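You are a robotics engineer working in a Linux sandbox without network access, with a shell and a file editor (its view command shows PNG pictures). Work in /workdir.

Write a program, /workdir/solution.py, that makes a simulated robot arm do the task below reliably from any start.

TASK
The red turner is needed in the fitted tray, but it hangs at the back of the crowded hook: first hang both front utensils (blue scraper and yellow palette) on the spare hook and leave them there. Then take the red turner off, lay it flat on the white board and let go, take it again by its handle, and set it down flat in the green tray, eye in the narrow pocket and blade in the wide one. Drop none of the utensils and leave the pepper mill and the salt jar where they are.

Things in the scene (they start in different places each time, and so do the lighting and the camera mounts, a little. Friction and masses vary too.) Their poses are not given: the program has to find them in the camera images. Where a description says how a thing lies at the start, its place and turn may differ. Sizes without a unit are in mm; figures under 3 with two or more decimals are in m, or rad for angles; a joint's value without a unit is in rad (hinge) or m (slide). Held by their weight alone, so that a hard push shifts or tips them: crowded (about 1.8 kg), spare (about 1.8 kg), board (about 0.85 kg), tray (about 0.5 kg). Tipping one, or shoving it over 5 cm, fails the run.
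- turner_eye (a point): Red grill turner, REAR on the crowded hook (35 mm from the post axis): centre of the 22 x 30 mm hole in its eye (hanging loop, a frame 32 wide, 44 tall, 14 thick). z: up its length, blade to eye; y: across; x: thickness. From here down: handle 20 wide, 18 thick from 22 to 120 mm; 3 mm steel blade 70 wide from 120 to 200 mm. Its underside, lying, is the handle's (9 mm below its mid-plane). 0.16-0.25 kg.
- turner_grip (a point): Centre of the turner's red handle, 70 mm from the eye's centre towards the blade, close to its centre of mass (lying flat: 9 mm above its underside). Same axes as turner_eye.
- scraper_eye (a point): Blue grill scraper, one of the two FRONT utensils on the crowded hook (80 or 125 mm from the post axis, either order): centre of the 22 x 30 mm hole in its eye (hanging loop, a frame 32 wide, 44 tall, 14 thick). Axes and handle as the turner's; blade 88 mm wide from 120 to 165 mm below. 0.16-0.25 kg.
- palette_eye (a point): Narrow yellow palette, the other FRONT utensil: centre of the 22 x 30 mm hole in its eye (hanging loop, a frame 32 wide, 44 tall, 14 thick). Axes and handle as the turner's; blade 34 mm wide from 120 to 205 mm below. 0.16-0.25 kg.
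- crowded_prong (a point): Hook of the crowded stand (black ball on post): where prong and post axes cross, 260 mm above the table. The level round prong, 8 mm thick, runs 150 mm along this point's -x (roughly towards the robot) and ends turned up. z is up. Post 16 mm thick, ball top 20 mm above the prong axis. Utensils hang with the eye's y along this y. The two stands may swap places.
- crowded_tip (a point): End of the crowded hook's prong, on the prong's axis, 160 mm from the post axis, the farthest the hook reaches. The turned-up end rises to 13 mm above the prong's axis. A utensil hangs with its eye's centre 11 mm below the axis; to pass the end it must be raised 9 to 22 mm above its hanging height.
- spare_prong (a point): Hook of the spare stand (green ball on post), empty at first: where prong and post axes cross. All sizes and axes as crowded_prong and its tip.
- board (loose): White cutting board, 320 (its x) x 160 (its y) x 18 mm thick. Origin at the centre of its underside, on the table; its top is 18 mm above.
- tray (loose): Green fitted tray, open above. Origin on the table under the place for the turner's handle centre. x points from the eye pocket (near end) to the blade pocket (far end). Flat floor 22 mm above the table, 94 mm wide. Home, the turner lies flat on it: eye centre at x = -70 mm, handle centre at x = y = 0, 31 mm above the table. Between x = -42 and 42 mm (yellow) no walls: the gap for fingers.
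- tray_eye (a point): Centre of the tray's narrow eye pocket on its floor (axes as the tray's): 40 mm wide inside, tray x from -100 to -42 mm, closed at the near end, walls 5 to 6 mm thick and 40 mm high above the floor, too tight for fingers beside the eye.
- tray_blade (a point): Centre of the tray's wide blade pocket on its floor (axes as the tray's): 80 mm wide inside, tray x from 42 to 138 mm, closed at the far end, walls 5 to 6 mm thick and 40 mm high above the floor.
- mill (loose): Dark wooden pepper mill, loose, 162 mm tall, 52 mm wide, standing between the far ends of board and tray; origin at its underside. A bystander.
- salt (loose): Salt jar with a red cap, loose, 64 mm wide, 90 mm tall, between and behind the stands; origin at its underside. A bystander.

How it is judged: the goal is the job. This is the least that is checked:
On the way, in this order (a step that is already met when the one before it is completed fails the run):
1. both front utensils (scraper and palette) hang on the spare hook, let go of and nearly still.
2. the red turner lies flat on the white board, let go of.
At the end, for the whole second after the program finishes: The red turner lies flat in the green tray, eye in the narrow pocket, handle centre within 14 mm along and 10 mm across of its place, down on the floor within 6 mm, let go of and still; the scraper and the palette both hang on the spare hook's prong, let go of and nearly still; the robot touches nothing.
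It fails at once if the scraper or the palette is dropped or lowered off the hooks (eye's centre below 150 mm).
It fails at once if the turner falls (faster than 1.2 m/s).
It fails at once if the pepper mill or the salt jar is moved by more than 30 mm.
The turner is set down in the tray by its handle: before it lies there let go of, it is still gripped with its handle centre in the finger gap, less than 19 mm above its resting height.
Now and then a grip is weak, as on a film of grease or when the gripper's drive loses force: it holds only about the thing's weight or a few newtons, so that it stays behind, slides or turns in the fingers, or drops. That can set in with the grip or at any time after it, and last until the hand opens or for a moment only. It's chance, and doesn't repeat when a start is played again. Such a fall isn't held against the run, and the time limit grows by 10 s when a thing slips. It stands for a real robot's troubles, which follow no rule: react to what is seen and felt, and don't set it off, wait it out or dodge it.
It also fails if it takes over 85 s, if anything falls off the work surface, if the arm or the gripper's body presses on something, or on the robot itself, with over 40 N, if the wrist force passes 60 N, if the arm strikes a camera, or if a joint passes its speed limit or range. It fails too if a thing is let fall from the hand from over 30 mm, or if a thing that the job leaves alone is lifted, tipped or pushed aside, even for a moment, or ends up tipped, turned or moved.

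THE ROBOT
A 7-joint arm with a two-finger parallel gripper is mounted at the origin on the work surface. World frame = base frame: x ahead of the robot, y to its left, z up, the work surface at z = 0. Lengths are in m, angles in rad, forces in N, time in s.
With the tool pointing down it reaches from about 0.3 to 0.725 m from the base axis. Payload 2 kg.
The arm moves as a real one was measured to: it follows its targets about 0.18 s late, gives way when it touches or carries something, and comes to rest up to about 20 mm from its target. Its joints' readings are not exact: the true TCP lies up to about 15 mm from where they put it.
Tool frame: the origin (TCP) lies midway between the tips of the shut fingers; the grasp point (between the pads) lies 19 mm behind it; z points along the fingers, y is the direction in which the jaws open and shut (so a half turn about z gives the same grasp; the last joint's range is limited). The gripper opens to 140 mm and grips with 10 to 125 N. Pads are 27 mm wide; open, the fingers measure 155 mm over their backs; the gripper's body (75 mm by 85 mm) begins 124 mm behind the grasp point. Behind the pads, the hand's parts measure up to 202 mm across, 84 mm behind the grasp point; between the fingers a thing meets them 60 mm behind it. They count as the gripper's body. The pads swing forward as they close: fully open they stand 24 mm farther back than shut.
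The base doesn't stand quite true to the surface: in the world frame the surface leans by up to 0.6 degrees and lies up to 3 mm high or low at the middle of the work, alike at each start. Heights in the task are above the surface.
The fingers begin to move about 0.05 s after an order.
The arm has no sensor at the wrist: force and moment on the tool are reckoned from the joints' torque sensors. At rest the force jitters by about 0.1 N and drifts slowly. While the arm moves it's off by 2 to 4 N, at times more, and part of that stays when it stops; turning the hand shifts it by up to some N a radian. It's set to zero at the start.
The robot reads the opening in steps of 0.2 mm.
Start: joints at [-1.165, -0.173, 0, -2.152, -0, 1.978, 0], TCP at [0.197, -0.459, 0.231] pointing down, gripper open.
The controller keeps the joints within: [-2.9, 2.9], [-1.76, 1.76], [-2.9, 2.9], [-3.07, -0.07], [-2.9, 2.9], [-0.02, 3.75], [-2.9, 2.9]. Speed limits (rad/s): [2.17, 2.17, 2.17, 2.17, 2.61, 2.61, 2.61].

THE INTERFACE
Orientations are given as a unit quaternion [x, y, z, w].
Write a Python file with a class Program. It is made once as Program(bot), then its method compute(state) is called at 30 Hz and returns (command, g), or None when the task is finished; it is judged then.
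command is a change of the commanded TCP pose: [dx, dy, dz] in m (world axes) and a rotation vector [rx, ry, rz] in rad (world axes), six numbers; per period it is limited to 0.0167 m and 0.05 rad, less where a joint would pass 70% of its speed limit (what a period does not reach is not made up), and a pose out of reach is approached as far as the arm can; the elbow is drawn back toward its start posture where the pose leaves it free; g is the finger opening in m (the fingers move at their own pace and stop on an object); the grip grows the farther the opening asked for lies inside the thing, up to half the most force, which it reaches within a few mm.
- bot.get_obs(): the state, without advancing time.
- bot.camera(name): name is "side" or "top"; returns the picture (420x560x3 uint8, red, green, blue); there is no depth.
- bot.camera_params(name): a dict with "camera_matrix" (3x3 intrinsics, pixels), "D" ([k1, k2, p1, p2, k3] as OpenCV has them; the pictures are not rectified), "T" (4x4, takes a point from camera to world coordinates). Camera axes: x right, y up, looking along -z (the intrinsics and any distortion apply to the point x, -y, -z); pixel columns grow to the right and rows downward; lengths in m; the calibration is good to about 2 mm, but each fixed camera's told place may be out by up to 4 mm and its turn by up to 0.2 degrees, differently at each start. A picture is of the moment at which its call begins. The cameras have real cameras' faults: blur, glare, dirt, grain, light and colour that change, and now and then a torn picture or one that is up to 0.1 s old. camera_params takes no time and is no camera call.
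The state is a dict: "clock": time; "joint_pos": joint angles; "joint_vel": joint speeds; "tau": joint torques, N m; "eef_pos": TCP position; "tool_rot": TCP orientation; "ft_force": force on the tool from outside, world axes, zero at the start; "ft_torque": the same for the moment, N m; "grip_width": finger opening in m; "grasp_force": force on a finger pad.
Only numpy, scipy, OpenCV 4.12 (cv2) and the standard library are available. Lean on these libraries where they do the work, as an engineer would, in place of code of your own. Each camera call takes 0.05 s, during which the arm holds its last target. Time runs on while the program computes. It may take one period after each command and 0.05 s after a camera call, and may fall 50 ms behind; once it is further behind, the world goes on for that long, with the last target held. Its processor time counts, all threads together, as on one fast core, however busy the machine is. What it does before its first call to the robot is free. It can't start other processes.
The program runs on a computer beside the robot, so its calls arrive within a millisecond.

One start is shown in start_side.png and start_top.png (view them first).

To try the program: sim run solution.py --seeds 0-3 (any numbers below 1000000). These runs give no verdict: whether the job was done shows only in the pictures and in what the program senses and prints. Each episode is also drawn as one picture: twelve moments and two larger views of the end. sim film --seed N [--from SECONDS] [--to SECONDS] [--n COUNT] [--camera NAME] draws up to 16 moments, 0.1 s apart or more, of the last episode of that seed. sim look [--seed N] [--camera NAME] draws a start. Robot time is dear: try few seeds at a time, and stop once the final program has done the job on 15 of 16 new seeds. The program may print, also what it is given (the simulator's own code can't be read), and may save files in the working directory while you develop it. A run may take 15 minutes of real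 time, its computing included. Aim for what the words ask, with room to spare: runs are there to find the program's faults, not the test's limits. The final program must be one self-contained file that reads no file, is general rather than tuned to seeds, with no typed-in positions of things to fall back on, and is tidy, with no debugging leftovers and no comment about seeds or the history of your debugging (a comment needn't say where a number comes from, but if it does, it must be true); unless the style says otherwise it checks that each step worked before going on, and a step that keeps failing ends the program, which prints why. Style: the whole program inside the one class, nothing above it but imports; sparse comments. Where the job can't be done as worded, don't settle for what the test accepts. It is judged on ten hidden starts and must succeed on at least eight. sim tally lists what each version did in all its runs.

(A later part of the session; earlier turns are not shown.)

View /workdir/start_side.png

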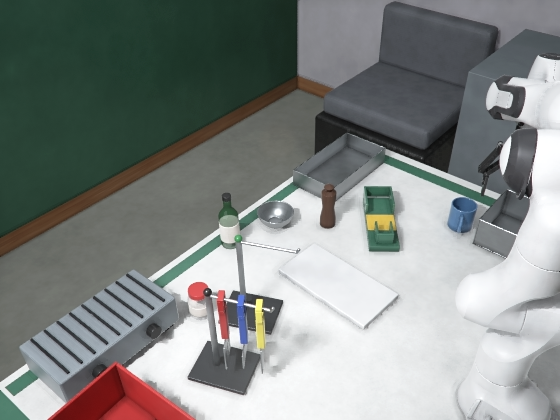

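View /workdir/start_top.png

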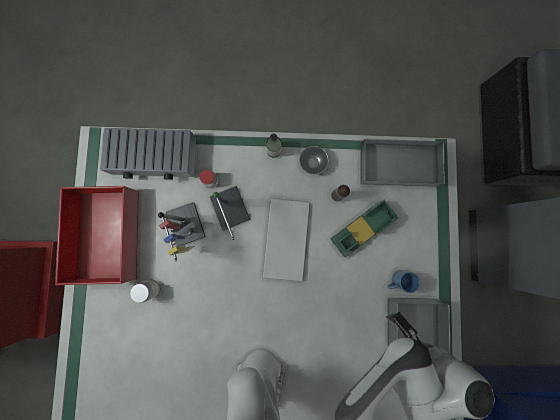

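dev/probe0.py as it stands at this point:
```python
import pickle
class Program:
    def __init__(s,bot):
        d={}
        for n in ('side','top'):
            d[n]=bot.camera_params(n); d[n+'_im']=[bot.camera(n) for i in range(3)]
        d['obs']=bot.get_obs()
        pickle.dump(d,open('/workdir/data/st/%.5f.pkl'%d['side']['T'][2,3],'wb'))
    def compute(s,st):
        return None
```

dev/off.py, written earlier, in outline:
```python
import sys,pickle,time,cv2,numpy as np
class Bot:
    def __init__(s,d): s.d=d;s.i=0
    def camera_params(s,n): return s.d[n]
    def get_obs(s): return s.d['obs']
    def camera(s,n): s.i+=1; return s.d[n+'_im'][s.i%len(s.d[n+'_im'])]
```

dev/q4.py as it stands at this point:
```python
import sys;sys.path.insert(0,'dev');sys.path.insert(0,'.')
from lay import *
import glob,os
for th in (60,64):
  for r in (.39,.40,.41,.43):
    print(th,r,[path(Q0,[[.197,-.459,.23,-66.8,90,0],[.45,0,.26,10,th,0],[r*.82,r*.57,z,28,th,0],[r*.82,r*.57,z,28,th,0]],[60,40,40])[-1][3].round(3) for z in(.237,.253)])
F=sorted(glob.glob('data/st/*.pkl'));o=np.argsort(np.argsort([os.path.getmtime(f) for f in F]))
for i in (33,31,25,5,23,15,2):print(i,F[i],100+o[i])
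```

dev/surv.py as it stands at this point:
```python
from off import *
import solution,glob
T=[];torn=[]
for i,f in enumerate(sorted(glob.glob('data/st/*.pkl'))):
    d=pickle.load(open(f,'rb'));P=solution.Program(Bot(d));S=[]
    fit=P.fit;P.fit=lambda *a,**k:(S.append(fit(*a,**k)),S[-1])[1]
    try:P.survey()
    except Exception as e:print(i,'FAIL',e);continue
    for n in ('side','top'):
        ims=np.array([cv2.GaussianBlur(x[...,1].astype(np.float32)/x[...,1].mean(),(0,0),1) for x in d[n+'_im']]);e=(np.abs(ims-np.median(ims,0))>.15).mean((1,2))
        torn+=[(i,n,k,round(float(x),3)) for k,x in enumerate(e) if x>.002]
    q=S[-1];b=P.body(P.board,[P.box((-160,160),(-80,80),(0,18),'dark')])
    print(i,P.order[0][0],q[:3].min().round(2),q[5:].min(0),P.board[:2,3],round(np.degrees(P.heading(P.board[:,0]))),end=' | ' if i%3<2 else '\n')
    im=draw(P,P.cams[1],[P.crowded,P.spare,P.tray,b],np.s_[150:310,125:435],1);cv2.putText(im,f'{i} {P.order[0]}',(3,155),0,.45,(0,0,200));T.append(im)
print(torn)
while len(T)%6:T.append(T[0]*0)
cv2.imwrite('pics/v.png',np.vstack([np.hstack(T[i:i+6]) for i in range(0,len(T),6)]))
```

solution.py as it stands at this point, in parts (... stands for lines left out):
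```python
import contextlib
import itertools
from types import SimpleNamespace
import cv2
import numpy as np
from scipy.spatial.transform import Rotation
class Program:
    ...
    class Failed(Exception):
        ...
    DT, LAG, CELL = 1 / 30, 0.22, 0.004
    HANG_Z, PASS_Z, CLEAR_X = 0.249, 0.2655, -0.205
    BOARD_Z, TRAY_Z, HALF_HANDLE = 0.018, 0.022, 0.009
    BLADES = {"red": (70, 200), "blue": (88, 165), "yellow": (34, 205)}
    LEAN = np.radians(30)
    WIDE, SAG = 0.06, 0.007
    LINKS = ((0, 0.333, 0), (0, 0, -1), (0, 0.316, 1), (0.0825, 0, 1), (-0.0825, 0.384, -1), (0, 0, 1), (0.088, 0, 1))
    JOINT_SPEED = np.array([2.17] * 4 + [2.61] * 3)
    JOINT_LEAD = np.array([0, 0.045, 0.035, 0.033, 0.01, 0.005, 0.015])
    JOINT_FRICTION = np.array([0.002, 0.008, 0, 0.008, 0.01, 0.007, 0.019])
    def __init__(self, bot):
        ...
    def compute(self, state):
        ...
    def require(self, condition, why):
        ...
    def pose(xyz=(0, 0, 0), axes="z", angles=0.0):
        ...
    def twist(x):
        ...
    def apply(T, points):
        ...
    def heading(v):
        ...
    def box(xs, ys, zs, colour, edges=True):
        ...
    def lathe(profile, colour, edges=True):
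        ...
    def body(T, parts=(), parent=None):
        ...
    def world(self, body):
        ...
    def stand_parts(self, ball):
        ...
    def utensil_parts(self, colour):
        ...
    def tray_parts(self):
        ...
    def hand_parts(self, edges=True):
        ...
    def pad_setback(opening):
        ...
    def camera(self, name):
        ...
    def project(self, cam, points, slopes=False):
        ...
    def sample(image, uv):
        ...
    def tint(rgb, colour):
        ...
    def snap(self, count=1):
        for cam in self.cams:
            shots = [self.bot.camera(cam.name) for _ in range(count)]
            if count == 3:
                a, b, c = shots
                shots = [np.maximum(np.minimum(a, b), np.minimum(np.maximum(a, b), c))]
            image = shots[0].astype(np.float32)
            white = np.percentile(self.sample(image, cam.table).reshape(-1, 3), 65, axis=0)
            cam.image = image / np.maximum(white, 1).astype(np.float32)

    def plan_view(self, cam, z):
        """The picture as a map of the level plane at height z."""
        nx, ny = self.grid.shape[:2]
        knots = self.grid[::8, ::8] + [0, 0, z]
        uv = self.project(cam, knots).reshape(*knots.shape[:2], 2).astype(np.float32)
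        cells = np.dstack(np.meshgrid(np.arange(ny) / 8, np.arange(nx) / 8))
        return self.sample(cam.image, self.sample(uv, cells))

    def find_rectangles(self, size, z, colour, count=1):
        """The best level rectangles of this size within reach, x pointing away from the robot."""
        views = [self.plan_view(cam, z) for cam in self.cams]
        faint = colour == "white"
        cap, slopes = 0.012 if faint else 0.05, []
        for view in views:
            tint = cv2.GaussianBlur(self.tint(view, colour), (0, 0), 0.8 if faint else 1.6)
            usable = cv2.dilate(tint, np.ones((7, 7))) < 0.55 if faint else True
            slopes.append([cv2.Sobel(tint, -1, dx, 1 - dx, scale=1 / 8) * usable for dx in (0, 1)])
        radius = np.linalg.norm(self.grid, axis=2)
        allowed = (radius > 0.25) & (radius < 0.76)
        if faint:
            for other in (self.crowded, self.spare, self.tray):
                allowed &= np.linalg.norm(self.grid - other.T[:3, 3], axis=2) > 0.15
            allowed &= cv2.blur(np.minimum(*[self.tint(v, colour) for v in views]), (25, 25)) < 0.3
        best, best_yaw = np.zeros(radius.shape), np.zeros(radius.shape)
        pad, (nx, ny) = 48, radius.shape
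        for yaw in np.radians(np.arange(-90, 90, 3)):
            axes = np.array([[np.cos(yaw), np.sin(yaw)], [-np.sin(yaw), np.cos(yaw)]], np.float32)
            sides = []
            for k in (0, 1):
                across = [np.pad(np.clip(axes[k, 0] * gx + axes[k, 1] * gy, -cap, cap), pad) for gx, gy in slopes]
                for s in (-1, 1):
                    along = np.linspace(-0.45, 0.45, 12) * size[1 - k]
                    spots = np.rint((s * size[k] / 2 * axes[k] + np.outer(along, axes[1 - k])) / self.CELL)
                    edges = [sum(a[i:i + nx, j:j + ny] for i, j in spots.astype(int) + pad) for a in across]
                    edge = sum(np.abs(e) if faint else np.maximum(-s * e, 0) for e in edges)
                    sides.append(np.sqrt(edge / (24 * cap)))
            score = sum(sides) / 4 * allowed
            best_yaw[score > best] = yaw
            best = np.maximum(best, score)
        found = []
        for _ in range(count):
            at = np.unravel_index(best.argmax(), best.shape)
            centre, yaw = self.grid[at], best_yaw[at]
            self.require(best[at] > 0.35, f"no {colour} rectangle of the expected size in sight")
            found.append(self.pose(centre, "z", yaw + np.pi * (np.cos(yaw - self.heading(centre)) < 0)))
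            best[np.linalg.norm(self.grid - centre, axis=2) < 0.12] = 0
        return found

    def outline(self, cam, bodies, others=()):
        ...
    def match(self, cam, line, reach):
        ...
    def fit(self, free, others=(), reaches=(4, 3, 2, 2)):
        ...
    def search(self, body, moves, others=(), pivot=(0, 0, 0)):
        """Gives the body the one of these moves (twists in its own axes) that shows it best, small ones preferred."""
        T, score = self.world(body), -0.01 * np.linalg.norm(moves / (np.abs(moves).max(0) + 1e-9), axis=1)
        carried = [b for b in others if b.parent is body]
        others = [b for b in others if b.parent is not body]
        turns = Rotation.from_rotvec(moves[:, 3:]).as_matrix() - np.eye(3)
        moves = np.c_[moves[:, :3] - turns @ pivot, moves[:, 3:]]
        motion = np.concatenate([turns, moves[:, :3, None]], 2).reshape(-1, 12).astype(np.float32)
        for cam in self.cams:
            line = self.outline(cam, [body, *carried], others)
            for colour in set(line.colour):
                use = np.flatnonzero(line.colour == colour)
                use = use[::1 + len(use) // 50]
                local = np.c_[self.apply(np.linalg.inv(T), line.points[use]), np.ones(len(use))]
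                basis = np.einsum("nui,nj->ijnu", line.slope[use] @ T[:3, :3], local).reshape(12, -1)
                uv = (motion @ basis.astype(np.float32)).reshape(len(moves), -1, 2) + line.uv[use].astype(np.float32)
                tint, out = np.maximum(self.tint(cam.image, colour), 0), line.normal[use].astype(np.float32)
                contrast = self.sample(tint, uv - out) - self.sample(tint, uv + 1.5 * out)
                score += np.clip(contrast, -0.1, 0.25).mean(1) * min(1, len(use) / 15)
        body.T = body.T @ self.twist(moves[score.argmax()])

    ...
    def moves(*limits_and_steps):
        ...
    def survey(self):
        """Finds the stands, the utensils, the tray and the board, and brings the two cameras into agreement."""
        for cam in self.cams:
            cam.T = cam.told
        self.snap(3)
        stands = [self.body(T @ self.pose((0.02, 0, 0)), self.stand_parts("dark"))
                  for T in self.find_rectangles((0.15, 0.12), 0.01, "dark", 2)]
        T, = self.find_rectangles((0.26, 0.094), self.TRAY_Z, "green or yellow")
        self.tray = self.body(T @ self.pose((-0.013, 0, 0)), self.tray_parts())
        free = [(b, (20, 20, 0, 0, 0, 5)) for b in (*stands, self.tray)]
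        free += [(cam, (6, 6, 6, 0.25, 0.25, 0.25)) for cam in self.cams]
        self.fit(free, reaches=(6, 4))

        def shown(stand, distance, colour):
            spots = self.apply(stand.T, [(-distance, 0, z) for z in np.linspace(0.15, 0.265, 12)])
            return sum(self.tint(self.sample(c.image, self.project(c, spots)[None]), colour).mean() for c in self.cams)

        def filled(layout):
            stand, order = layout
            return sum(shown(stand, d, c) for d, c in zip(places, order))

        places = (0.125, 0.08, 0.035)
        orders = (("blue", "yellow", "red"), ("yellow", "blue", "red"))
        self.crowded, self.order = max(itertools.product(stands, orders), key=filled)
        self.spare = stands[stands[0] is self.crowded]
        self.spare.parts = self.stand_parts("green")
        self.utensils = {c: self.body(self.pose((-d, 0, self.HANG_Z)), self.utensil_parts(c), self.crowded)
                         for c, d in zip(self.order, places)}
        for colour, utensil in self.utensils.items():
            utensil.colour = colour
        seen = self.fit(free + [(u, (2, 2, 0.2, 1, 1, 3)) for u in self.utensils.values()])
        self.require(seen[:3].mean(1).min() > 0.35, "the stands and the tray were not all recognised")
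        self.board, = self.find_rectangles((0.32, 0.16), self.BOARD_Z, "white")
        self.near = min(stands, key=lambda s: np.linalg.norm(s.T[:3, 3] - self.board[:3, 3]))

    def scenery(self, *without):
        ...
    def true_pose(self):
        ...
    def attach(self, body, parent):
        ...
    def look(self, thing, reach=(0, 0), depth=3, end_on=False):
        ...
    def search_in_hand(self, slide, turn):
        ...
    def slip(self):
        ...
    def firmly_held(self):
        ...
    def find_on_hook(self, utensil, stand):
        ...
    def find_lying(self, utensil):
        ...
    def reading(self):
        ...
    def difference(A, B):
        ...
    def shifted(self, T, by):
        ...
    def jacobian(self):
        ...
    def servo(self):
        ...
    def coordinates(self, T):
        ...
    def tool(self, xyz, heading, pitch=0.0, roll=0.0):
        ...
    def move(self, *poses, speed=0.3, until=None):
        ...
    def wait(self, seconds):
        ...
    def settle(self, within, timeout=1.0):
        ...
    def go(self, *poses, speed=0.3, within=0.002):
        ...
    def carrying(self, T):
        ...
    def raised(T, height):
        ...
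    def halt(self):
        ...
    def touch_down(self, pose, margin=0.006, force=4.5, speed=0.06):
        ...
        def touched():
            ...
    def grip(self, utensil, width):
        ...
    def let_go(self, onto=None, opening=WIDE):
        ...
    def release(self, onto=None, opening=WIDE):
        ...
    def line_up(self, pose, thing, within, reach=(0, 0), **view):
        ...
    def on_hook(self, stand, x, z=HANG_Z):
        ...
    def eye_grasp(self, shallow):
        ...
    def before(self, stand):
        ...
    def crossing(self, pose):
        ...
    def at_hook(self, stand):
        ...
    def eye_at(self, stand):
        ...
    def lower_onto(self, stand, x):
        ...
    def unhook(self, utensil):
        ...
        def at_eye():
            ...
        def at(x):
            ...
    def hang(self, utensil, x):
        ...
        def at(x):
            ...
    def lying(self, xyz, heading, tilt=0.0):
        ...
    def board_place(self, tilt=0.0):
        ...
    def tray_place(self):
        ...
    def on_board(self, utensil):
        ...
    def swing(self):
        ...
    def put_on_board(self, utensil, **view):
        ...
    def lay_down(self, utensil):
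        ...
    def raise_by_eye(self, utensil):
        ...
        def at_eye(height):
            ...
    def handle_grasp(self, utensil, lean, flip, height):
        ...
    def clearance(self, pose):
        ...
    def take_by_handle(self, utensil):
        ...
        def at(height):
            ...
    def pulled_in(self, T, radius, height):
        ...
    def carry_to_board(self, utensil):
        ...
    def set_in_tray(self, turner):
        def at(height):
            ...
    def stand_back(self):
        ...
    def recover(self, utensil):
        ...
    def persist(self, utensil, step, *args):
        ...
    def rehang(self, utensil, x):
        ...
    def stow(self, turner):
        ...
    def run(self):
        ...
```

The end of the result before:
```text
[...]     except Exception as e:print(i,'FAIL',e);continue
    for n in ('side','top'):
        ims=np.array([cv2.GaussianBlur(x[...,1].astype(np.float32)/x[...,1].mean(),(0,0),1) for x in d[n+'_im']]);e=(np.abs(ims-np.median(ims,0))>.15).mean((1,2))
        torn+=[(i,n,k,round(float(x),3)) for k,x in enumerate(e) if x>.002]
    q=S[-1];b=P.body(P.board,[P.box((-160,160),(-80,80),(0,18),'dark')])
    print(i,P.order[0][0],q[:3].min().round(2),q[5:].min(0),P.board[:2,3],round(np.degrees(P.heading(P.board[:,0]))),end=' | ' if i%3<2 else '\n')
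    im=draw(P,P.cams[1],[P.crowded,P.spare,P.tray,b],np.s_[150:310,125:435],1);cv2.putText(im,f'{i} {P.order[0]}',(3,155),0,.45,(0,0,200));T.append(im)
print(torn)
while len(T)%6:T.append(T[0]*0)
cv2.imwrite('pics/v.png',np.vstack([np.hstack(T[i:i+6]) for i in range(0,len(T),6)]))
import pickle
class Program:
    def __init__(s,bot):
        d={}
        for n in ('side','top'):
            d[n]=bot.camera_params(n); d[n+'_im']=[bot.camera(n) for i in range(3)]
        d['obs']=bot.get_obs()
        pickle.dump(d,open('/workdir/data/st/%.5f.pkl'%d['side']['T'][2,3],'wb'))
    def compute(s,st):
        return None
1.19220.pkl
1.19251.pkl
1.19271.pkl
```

```bash
cd /workdir && python3 - <<'E'
s=open('solution.py').read()
def rep(a,b):
    global s
    assert s.count(a)==1,a
    s=s.replace(a,b)
rep("""        found = []
        for _ in range(count):
            at = np.unravel_index(best.argmax(), best.shape)
            centre, yaw = self.grid[at], best_yaw[at]
            self.require(best[at] > 0.35, f"no {colour} rectangle of the expected size in sight")
""","""        self.require(best.max() > 0.35, f"no {colour} rectangle of the expected size in sight")
        found = []
        for _ in range(count):
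            at = np.unravel_index(best.argmax(), best.shape)
            centre, yaw = self.grid[at], best_yaw[at]
""")
rep("""        stands = [self.body(T @ self.pose((0.02, 0, 0)), self.stand_parts("dark"))
                  for T in self.find_rectangles((0.15, 0.12), 0.01, "dark", 2)]
""","""        stands = [self.body(T @ self.pose((0.02, 0, 0)), self.stand_parts("dark"))
                  for T in self.find_rectangles((0.15, 0.12), 0.01, "dark", 6)]
        stands = sorted(stands, key=lambda s: -self.fit([(s, (20, 20, 0, 0, 0, 5))], reaches=(6, 4)).sum())[:2]
""")
open('solution.py','w').write(s)
E
sim run dev/probe0.py --seeds 23,148-187 | tail -1
cat > dev/surv2.py <<'E'
from off import *
import solution,glob,time
for i,f in enumerate(sorted(glob.glob('data/st/*.pkl'))):
    d=pickle.load(open(f,'rb'));P=solution.Program(Bot(d));S=[]
    fit=P.fit;P.fit=lambda *a,**k:(S.append(fit(*a,**k)),S[-1])[1]
    t=time.time()
    try:P.survey()
    except Exception as e:print(i,f,'FAIL',e);continue
    c=np.array([x.mean() for x in S[:6]]);q=S[-1]
    print(i,f[8:15],np.argsort(-c)[:2],np.round(np.sort(c)[::-1][:3],2),q[:3].min().round(2),q[5:].min(0).round(2),round(time.time()-t,2))
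E
python3 dev/surv2.py
```

```text
41 run
0 1.19119 [1 0] [0.69 0.65 0.29] 0.77 [0.86 0.74] 0.53
1 1.19220 [1 0] [0.72 0.44 0.36] 0.86 [0.79 0.83] 0.53
2 1.19251 [1 0] [0.62 0.52 0.38] 0.92 [0.88 0.78] 0.52
3 1.19271 [1 0] [0.72 0.58 0.43] 0.91 [0.89 0.76] 0.52
4 1.19352 [1 0] [0.72 0.67 0.28] 0.88 [0.9  0.82] 0.52
5 1.19387 [1 0] [0.91 0.88 0.49] 0.82 [0.91 0.93] 0.52
6 1.19430 [1 0] [0.87 0.83 0.46] 0.85 [0.89 0.77] 0.5
7 data/st/1.19439.pkl FAIL the stands and the tray were not all recognised
8 1.19480 [0 1] [0.7  0.59 0.32] 0.84 [0.93 0.9 ] 0.52
9 1.19547 [0 1] [0.9  0.78 0.3 ] 0.74 [0.89 0.81] 0.53
10 1.19597 [0 1] [0.79 0.69 0.48] 0.83 [0.96 0.77] 0.52
11 1.19636 [0 1] [0.9  0.82 0.38] 0.91 [0.97 0.87] 0.51
12 1.19646 [0 1] [0.85 0.81 0.51] 0.88 [0.97 0.68] 0.52
13 1.19848 [1 0] [0.62 0.6  0.44] 0.83 [0.96 0.8 ] 0.52
14 1.19867 [0 1] [0.84 0.75 0.44] 0.79 [0.92 0.78] 0.52
15 1.19933 [0 1] [0.87 0.87 0.47] 0.94 [0.95 0.76] 0.51
16 1.20018 [1 0] [0.78 0.72 0.33] 0.91 [0.92 0.8 ] 0.52
17 1.20073 [1 0] [0.84 0.69 0.41] 0.77 [0.91 0.82] 0.51
18 1.20107 [0 1] [0.85 0.82 0.46] 0.91 [0.92 0.9 ] 0.52
19 1.20122 [1 0] [0.71 0.68 0.33] 0.76 [0.94 0.92] 0.53
20 1.20254 [0 1] [0.81 0.7  0.5 ] 0.95 [0.97 0.78] 0.51
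21 1.20263 [0 1] [0.74 0.71 0.33] 0.89 [0.94 0.68] 0.51
22 1.20270 [1 0] [0.93 0.85 0.44] 0.81 [0.96 0.85] 0.51
23 1.20328 [1 0] [0.88 0.85 0.45] 0.83 [0.97 0.76] 0.5
24 1.20354 [0 1] [0.63 0.6  0.45] 0.87 [0.96 0.86] 0.51
25 1.20362 [0 1] [0.72 0.55 0.44] 0.93 [0.94 0.88] 0.5
26 1.20367 [1 0] [0.6  0.48 0.38] 0.79 [0.92 0.83] 0.51
27 1.20393 [1 0] [0.87 0.81 0.21] 0.75 [0.97 0.85] 0.5
28 1.20480 [1 0] [0.65 0.62 0.3 ] 0.85 [0.9  0.84] 0.49
29 1.20532 [0 1] [0.84 0.8  0.4 ] 0.87 [0.85 0.78] 0.49
30 1.20597 [0 1] [0.79 0.69 0.42] 0.79 [0.94 0.87] 0.49
31 1.20652 [0 1] [0.7  0.47 0.43] 0.8 [0.94 0.74] 0.49
32 1.20674 [0 1] [0.69 0.66 0.34] 0.64 [0.57 0.82] 0.49
33 1.20690 [1 0] [0.79 0.67 0.39] 0.88 [0.92 0.76] 0.49
34 1.20694 [0 1] [0.6  0.57 0.41] 0.59 [0.74 0.85] 0.49
35 1.20711 [0 1] [0.95 0.71 0.4 ] 0.71 [0.94 0.8 ] 0.48
36 1.20724 [0 1] [0.83 0.82 0.46] 0.83 [0.96 0.73] 0.49
37 1.20793 [0 1] [0.68 0.52 0.28] 0.72 [0.96 0.83] 0.48
38 1.20796 [1 0] [0.6  0.53 0.47] 0.8 [0.94 0.82] 0.48
39 1.20813 [0 1] [0.66 0.49 0.31] 0.89 [0.93 0.78] 0.49
40 1.20928 [1 0] [0.64 0.55 0.36] 0.9 [0.95 0.85] 0.49
41 1.20976 [0 1] [0.74 0.72 0.31] 0.76 [0.96 0.8 ] 0.5
42 1.21022 [0 1] [0.85 0.8  0.38] 0.83 [0.93 0.72] 0.51
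43 1.21038 [1 0] [0.93 0.79 0.43] 0.84 [0.95 0.86] 0.51
44 1.21053 [0 1] [0.88 0.87 0.34] 0.8 [0.75 0.86] 0.51
45 1.21063 [1 0] [0.62 0.58 0.36] 0.86 [0.95 0.73] 0.5
46 1.21075 [0 1] [0.92 0.88 0.38] 0.83 [0.91 0.81] 0.5
47 1.21088 [1 0] [0.82 0.82 0.38] 0.83 [0.82 0.81] 0.49
48 1.21187 [1 0] [0.9  0.85 0.43] 0.93 [0.84 0.89] 0.49
49 1.21197 [0 1] [0.94 0.9  0.34] 0.89 [0.97 0.88] 0.49
50 1.21215 [0 1] [0.86 0.75 0.45] 0.81 [0.95 0.74] 0.5
51 1.21282 [0 1] [0.92 0.9  0.41] 0.9 [0.95 0.88] 0.49
52 1.21386 [0 1] [0.92 0.8  0.4 ] 0.84 [0.91 0.79] 0.48
53 1.21437 [0 1] [0.78 0.7  0.41] 0.89 [0.94 0.78] 0.48
54 1.21458 [0 1] [0.69 0.54 0.36] 0.74 [0.94 0.82] 0.48
55 1.21480 [0 1] [0.78 0.64 0.37] 0.59 [0.66 0.91] 0.49
56 1.21644 [1 0] [0.57 0.4  0.32] 0.9 [0.92 0.88] 0.5
57 1.21647 [1 0] [0.8  0.77 0.43] 0.9 [0.95 0.84] 0.49
58 1.21655 [2 0] [0.85 0.76 0.41] 0.76 [0.91 0.79] 0.48
59 1.21656 [0 1] [0.94 0.93 0.37] 0.77 [0.95 0.89] 0.5
60 1.21735 [1 0] [0.89 0.83 0.51] 0.86 [0.96 0.88] 0.5
61 1.21863 [0 1] [0.89 0.76 0.39] 0.69 [0.74 0.79] 0.5
62 1.21898 [1 0] [0.71 0.58 0.35] 0.88 [0.92 0.57] 0.5
63 1.21959 [0 1] [0.89 0.78 0.42] 0.86 [0.92 0.71] 0.5
64 1.22028 [1 0] [0.93 0.91 0.35] 0.79 [0.95 0.84] 0.5
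65 1.22063 [0 1] [0.9  0.83 0.28] 0.84 [0.93 0.77] 0.5
66 1.22072 [1 2] [0.68 0.54 0.37] 0.85 [0.92 0.8 ] 0.51
67 1.22093 [2 1] [0.83 0.72 0.33] 0.77 [0.64 0.79] 0.51
68 1.22149 [1 0] [0.59 0.31 0.3 ] 0.86 [0.96 0.81] 0.51
69 1.22160 [0 1] [0.83 0.8  0.48] 0.71 [0.91 0.79] 0.51
70 1.22250 [0 1] [0.87 0.8  0.43] 0.76 [0.9  0.85] 0.5
71 1.22292 [0 2] [0.53 0.36 0.32] 0.24 [0. 0.] 0.49
72 1.22359 [1 0] [0.96 0.81 0.44] 0.87 [0.96 0.69] 0.49
73 1.22397 [1 0] [0.56 0.5  0.45] 0.86 [0.76 0.9 ] 0.49
74 1.22398 [0 1] [0.91 0.64 0.42] 0.88 [0.94 0.8 ] 0.49
75 1.22478 [0 1] [0.77 0.64 0.29] 0.82 [0.94 0.66] 0.51
76 1.22544 [1 0] [0.68 0.56 0.24] 0.71 [0.51 0.91] 0.51
77 1.22708 [1 0] [0.65 0.6  0.32] 0.85 [0.96 0.82] 0.5
78 1.22729 [1 0] [0.75 0.59 0.4 ] 0.85 [0.95 0.79] 0.5
79 1.22732 [0 1] [0.77 0.65 0.33] 0.87 [0.72 0.88] 0.49
80 1.22776 [1 0] [0.8  0.59 0.35] 0.95 [0.96 0.77] 0.48
81 1.22901 [1 0] [0.91 0.72 0.15] 0.85 [0.91 0.78] 0.47
82 1.23020 [0 1] [0.82 0.81 0.4 ] 0.89 [0.94 0.84] 0.47
83 1.23022 [1 0] [0.7  0.64 0.42] 0.78 [0.96 0.85] 0.47
84 1.23033 [0 1] [0.92 0.8  0.47] 0.83 [0.89 0.78] 0.5
85 1.23109 [1 0] [0.68 0.67 0.41] 0.91 [0.96 0.77] 0.49
86 1.23151 [0 1] [0.94 0.91 0.37] 0.89 [0.93 0.61] 0.5
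87 1.23199 [1 0] [0.93 0.83 0.43] 0.85 [0.95 0.78] 0.5
88 1.23254 [1 0] [0.72 0.57 0.29] 0.79 [0.96 0.72] 0.48
```

```bash
cd /workdir && cat > dev/surv3.py <<'E'
from off import *
import solution,glob,time
R=[]
for i,f in enumerate(sorted(glob.glob('data/st/*.pkl'))):
    d=pickle.load(open(f,'rb'));P=solution.Program(Bot(d));P.snap(3)
    T,=P.find_rectangles((0.26, 0.094), P.TRAY_Z, "green or yellow")
    row=[]
    for C in P.find_rectangles((0.15, 0.12), 0.01, "dark", 6):
        b=P.body(C@P.pose((.02,0,0)),P.stand_parts('dark'))
        q=P.fit([(b,(20,20,0,0,0,5))]+[(c,(6,6,6,.25,.25,.25)) for c in P.cams],reaches=(6,4,3))[0]
        for c in P.cams:c.T=c.told
        row.append((q.mean(),*b.T[:2,3],np.linalg.norm(C[:2,3]-T[:2,3])))
    row=np.array(row);o=np.argsort(-row[:,0]);R.append(row[o[:3],0])
    if row[o[1],0]-row[o[2],0]<.25 or o[:2].max()>1: print(i,f[8:15],o[:3],np.round(row[o[:3]],2).tolist())
R=np.array(R);print(R.min(0),R.max(0))
E
python3 dev/surv3.py
```

```text
58 1.21655 [2 0 3] [[0.87, 0.55, 0.3, 0.7], [0.79, 0.62, 0.14, 0.55], [0.4, 0.56, -0.51, 0.08]]
66 1.22072 [2 1 0] [[0.89, 0.67, 0.14, 0.49], [0.83, 0.55, 0.34, 0.67], [0.39, 0.57, -0.47, 0.12]]
67 1.22093 [2 1 4] [[0.84, 0.61, 0.31, 0.73], [0.66, 0.7, 0.12, 0.59], [0.39, 0.42, -0.18, 0.29]]
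71 1.22292 [0 2 1] [[0.8, 0.67, 0.14, 0.57], [0.42, 0.57, 0.36, 0.8], [0.36, 0.49, -0.43, 0.09]]
[0.8  0.42 0.27] [0.97 0.97 0.55]
```

```bash
cd /workdir && cat > dev/surv4.py <<'E'
from off import *
import solution,sys
d=pickle.load(open('data/st/1.22292.pkl','rb'));P=solution.Program(Bot(d));P.snap(3)
B=[P.body(C@P.pose((.02,0,0)),P.stand_parts('dark')) for C in P.find_rectangles((0.15, 0.12), 0.01, "dark", 3)]
for b in B: print(b.T[:2,3],np.degrees(P.heading(b.T[:,0])))
T=[]
for c in P.cams:
    im=cv2.resize((np.clip(c.image[...,::-1]*220,0,255)).astype(np.uint8),None,fx=1.75,fy=1.75,interpolation=cv2.INTER_CUBIC)
    for u in P.outline(c,B).uv: cv2.circle(im,tuple(np.round(((u+.5)*1.75-.5)*16).astype(int)),10,(255,0,255),-1,cv2.LINE_AA,4)
    T.append(im)
cv2.imwrite('pics/v.png',np.hstack(T))
E
python3 dev/surv4.py
```

View /workdir/pics/v.png

```text
[0.67 0.13] 36.0
[ 0.48 -0.39] -48.00000000000001
[0.55 0.38] 120.00000000000001
```

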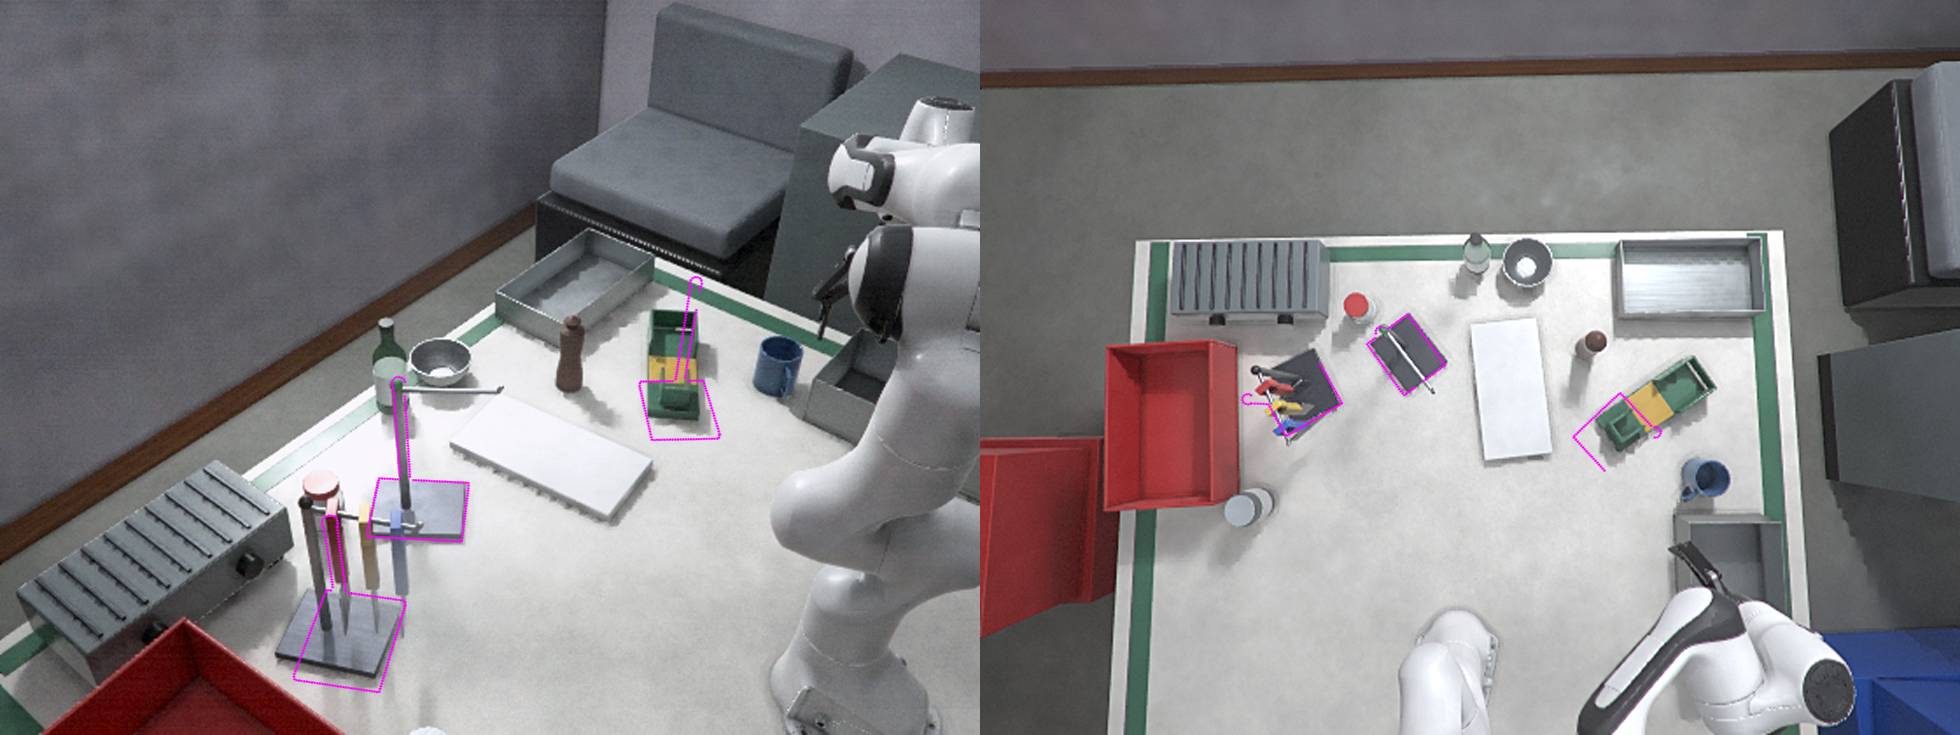

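```bash
cd /workdir && python3 - <<'E'
s=open('solution.py').read()
def rep(a,b):
    global s
    assert s.count(a)==1,a
    s=s.replace(a,b)
rep('''    def find_rectangles(self, size, z, colour, count=1):
        """The best level rectangles of this size within reach, x pointing away from the robot."""''',
'''    def find_rectangles(self, size, z, colour, count=1, askew=90):
        """The best level rectangles of this size within reach, x within `askew` degrees of away from the robot."""''')
rep("""            score = sum(sides) / 4 * allowed
""","""            facing = np.abs(self.grid[..., :2] @ axes[0]) >= radius * np.cos(np.radians(askew))
            score = sum(sides) / 4 * allowed * facing
""")
a=s.index("        for cam in self.cams:\n            cam.T = cam.told\n"); b=s.index("        def shown(stand")
s=s[:a]+'''        mounts, on_table = [(cam, (6, 6, 6, 0.25, 0.25, 0.25)) for cam in self.cams], (20, 20, 0, 0, 0, 5)

        def as_told():
            for cam in self.cams:
                cam.T = cam.told

        def likeness(stand):
            seen = self.fit([(stand, on_table), *mounts], reaches=(6, 4, 3))
            as_told()
            return seen[0].sum()

        as_told()
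        self.snap(3)
        bases = self.find_rectangles((0.15, 0.12), 0.01, "dark", 5, askew=50)
        stands = sorted([self.body(T @ self.pose((0.02, 0, 0)), self.stand_parts("dark")) for T in bases], key=likeness)[-2:]
        T, = self.find_rectangles((0.26, 0.094), self.TRAY_Z, "green or yellow")
        self.tray = self.body(T @ self.pose((-0.013, 0, 0)), self.tray_parts())
        free = [(b, on_table) for b in (*stands, self.tray)] + mounts
        self.fit(free, reaches=(6, 4))

'''+s[b:]
rep("""        self.require(seen[:3].mean(1).min() > 0.35, "the stands and the tray were not all recognised")
""","""        self.require(np.delete(seen.mean(1), [3, 4]).min() > 0.4, "the stands, utensils and tray were not all recognised")
""")
open('solution.py','w').write(s)
E
sim run dev/probe0.py --seeds 300-339 | tail -1
cat > dev/surv2.py <<'E'
from off import *
import solution,glob,time
R=[];T=[]
for i,f in enumerate(sorted(glob.glob('data/st/*.pkl'))):
    d=pickle.load(open(f,'rb'));P=solution.Program(Bot(d));S=[]
    fit=P.fit;P.fit=lambda *a,**k:(S.append(fit(*a,**k)),S[-1])[1]
    t=time.time()
    try:P.survey()
    except Exception as e:print(i,f,'FAIL',e);continue
    c=np.sort([x[0].mean() for x in S[:5]])[::-1];q=S[-1]
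    sk=max(abs(np.degrees(P.heading(s.T[:,0])-P.heading(s.T[:,3]))) for s in (P.crowded,P.spare))
    R.append([c[1],c[1]-c[2],q[:3].mean(1).min(),q[5:].mean(1).min(),sk,time.time()-t,*P.board[:2,3],np.degrees(P.heading(P.board[:,0]))])
    b=P.body(P.board,[P.box((-160,160),(-80,80),(0,18),'dark')])
    im=draw(P,P.cams[1],[P.crowded,P.spare,P.tray,b],np.s_[160:290,150:410],1);cv2.putText(im,f'{i} {P.order[0]}',(3,125),0,.45,(0,0,200));T.append(im)
R=np.array(R);print(len(R),R.min(0),R.max(0),sep='\n')
while len(T)%7:T.append(T[0]*0)
M=np.vstack([np.hstack(T[i:i+7]) for i in range(0,len(T),7)]);h=130*10
cv2.imwrite('pics/v.png',M[:h]);cv2.imwrite('pics/v2.png',M[h:])
E
python3 dev/surv2.py
```

```text
40 run
7 data/st/1.19439.pkl FAIL the stands, utensils and tray were not all recognised
126
[ 0.66  0.22  0.53  0.43  8.58  0.5   0.47 -0.2  -9.  ]
[ 0.97  0.65  0.96  0.94 36.72  0.6   0.64 -0.06  9.  ]
```

```bash
cd /workdir && cat > dev/surv4.py <<'E'
from off import *
import solution,sys
d=pickle.load(open('data/st/1.19439.pkl','rb'));P=solution.Program(Bot(d));S=[]
fit=P.fit;P.fit=lambda *a,**k:(S.append(fit(*a,**k)),S[-1])[1]
try:P.survey()
except Exception as e:print(e)
print(S[-1]);B=P.scenery(P.hand)
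T=[]
for c in P.cams:
    im=cv2.resize((np.clip(c.image[...,::-1]*220,0,255)).astype(np.uint8),None,fx=1.75,fy=1.75,interpolation=cv2.INTER_CUBIC)
    for u in P.outline(c,B).uv: cv2.circle(im,tuple(np.round(((u+.5)*1.75-.5)*16).astype(int)),10,(255,0,255),-1,cv2.LINE_AA,4)
    T.append(im)
cv2.imwrite('pics/w.png',np.hstack(T))
E
python3 dev/surv4.py
```

View /workdir/pics/w.png

View /workdir/pics/v.png

View /workdir/pics/v2.png

```text
the stands, utensils and tray were not all recognised
[[0.88 0.89]
 [0.83 0.96]
 [0.16 0.22]
 [0.   0.  ]
 [0.   0.  ]
 [0.58 0.83]
 [0.46 0.91]
 [0.5  0.93]]
```

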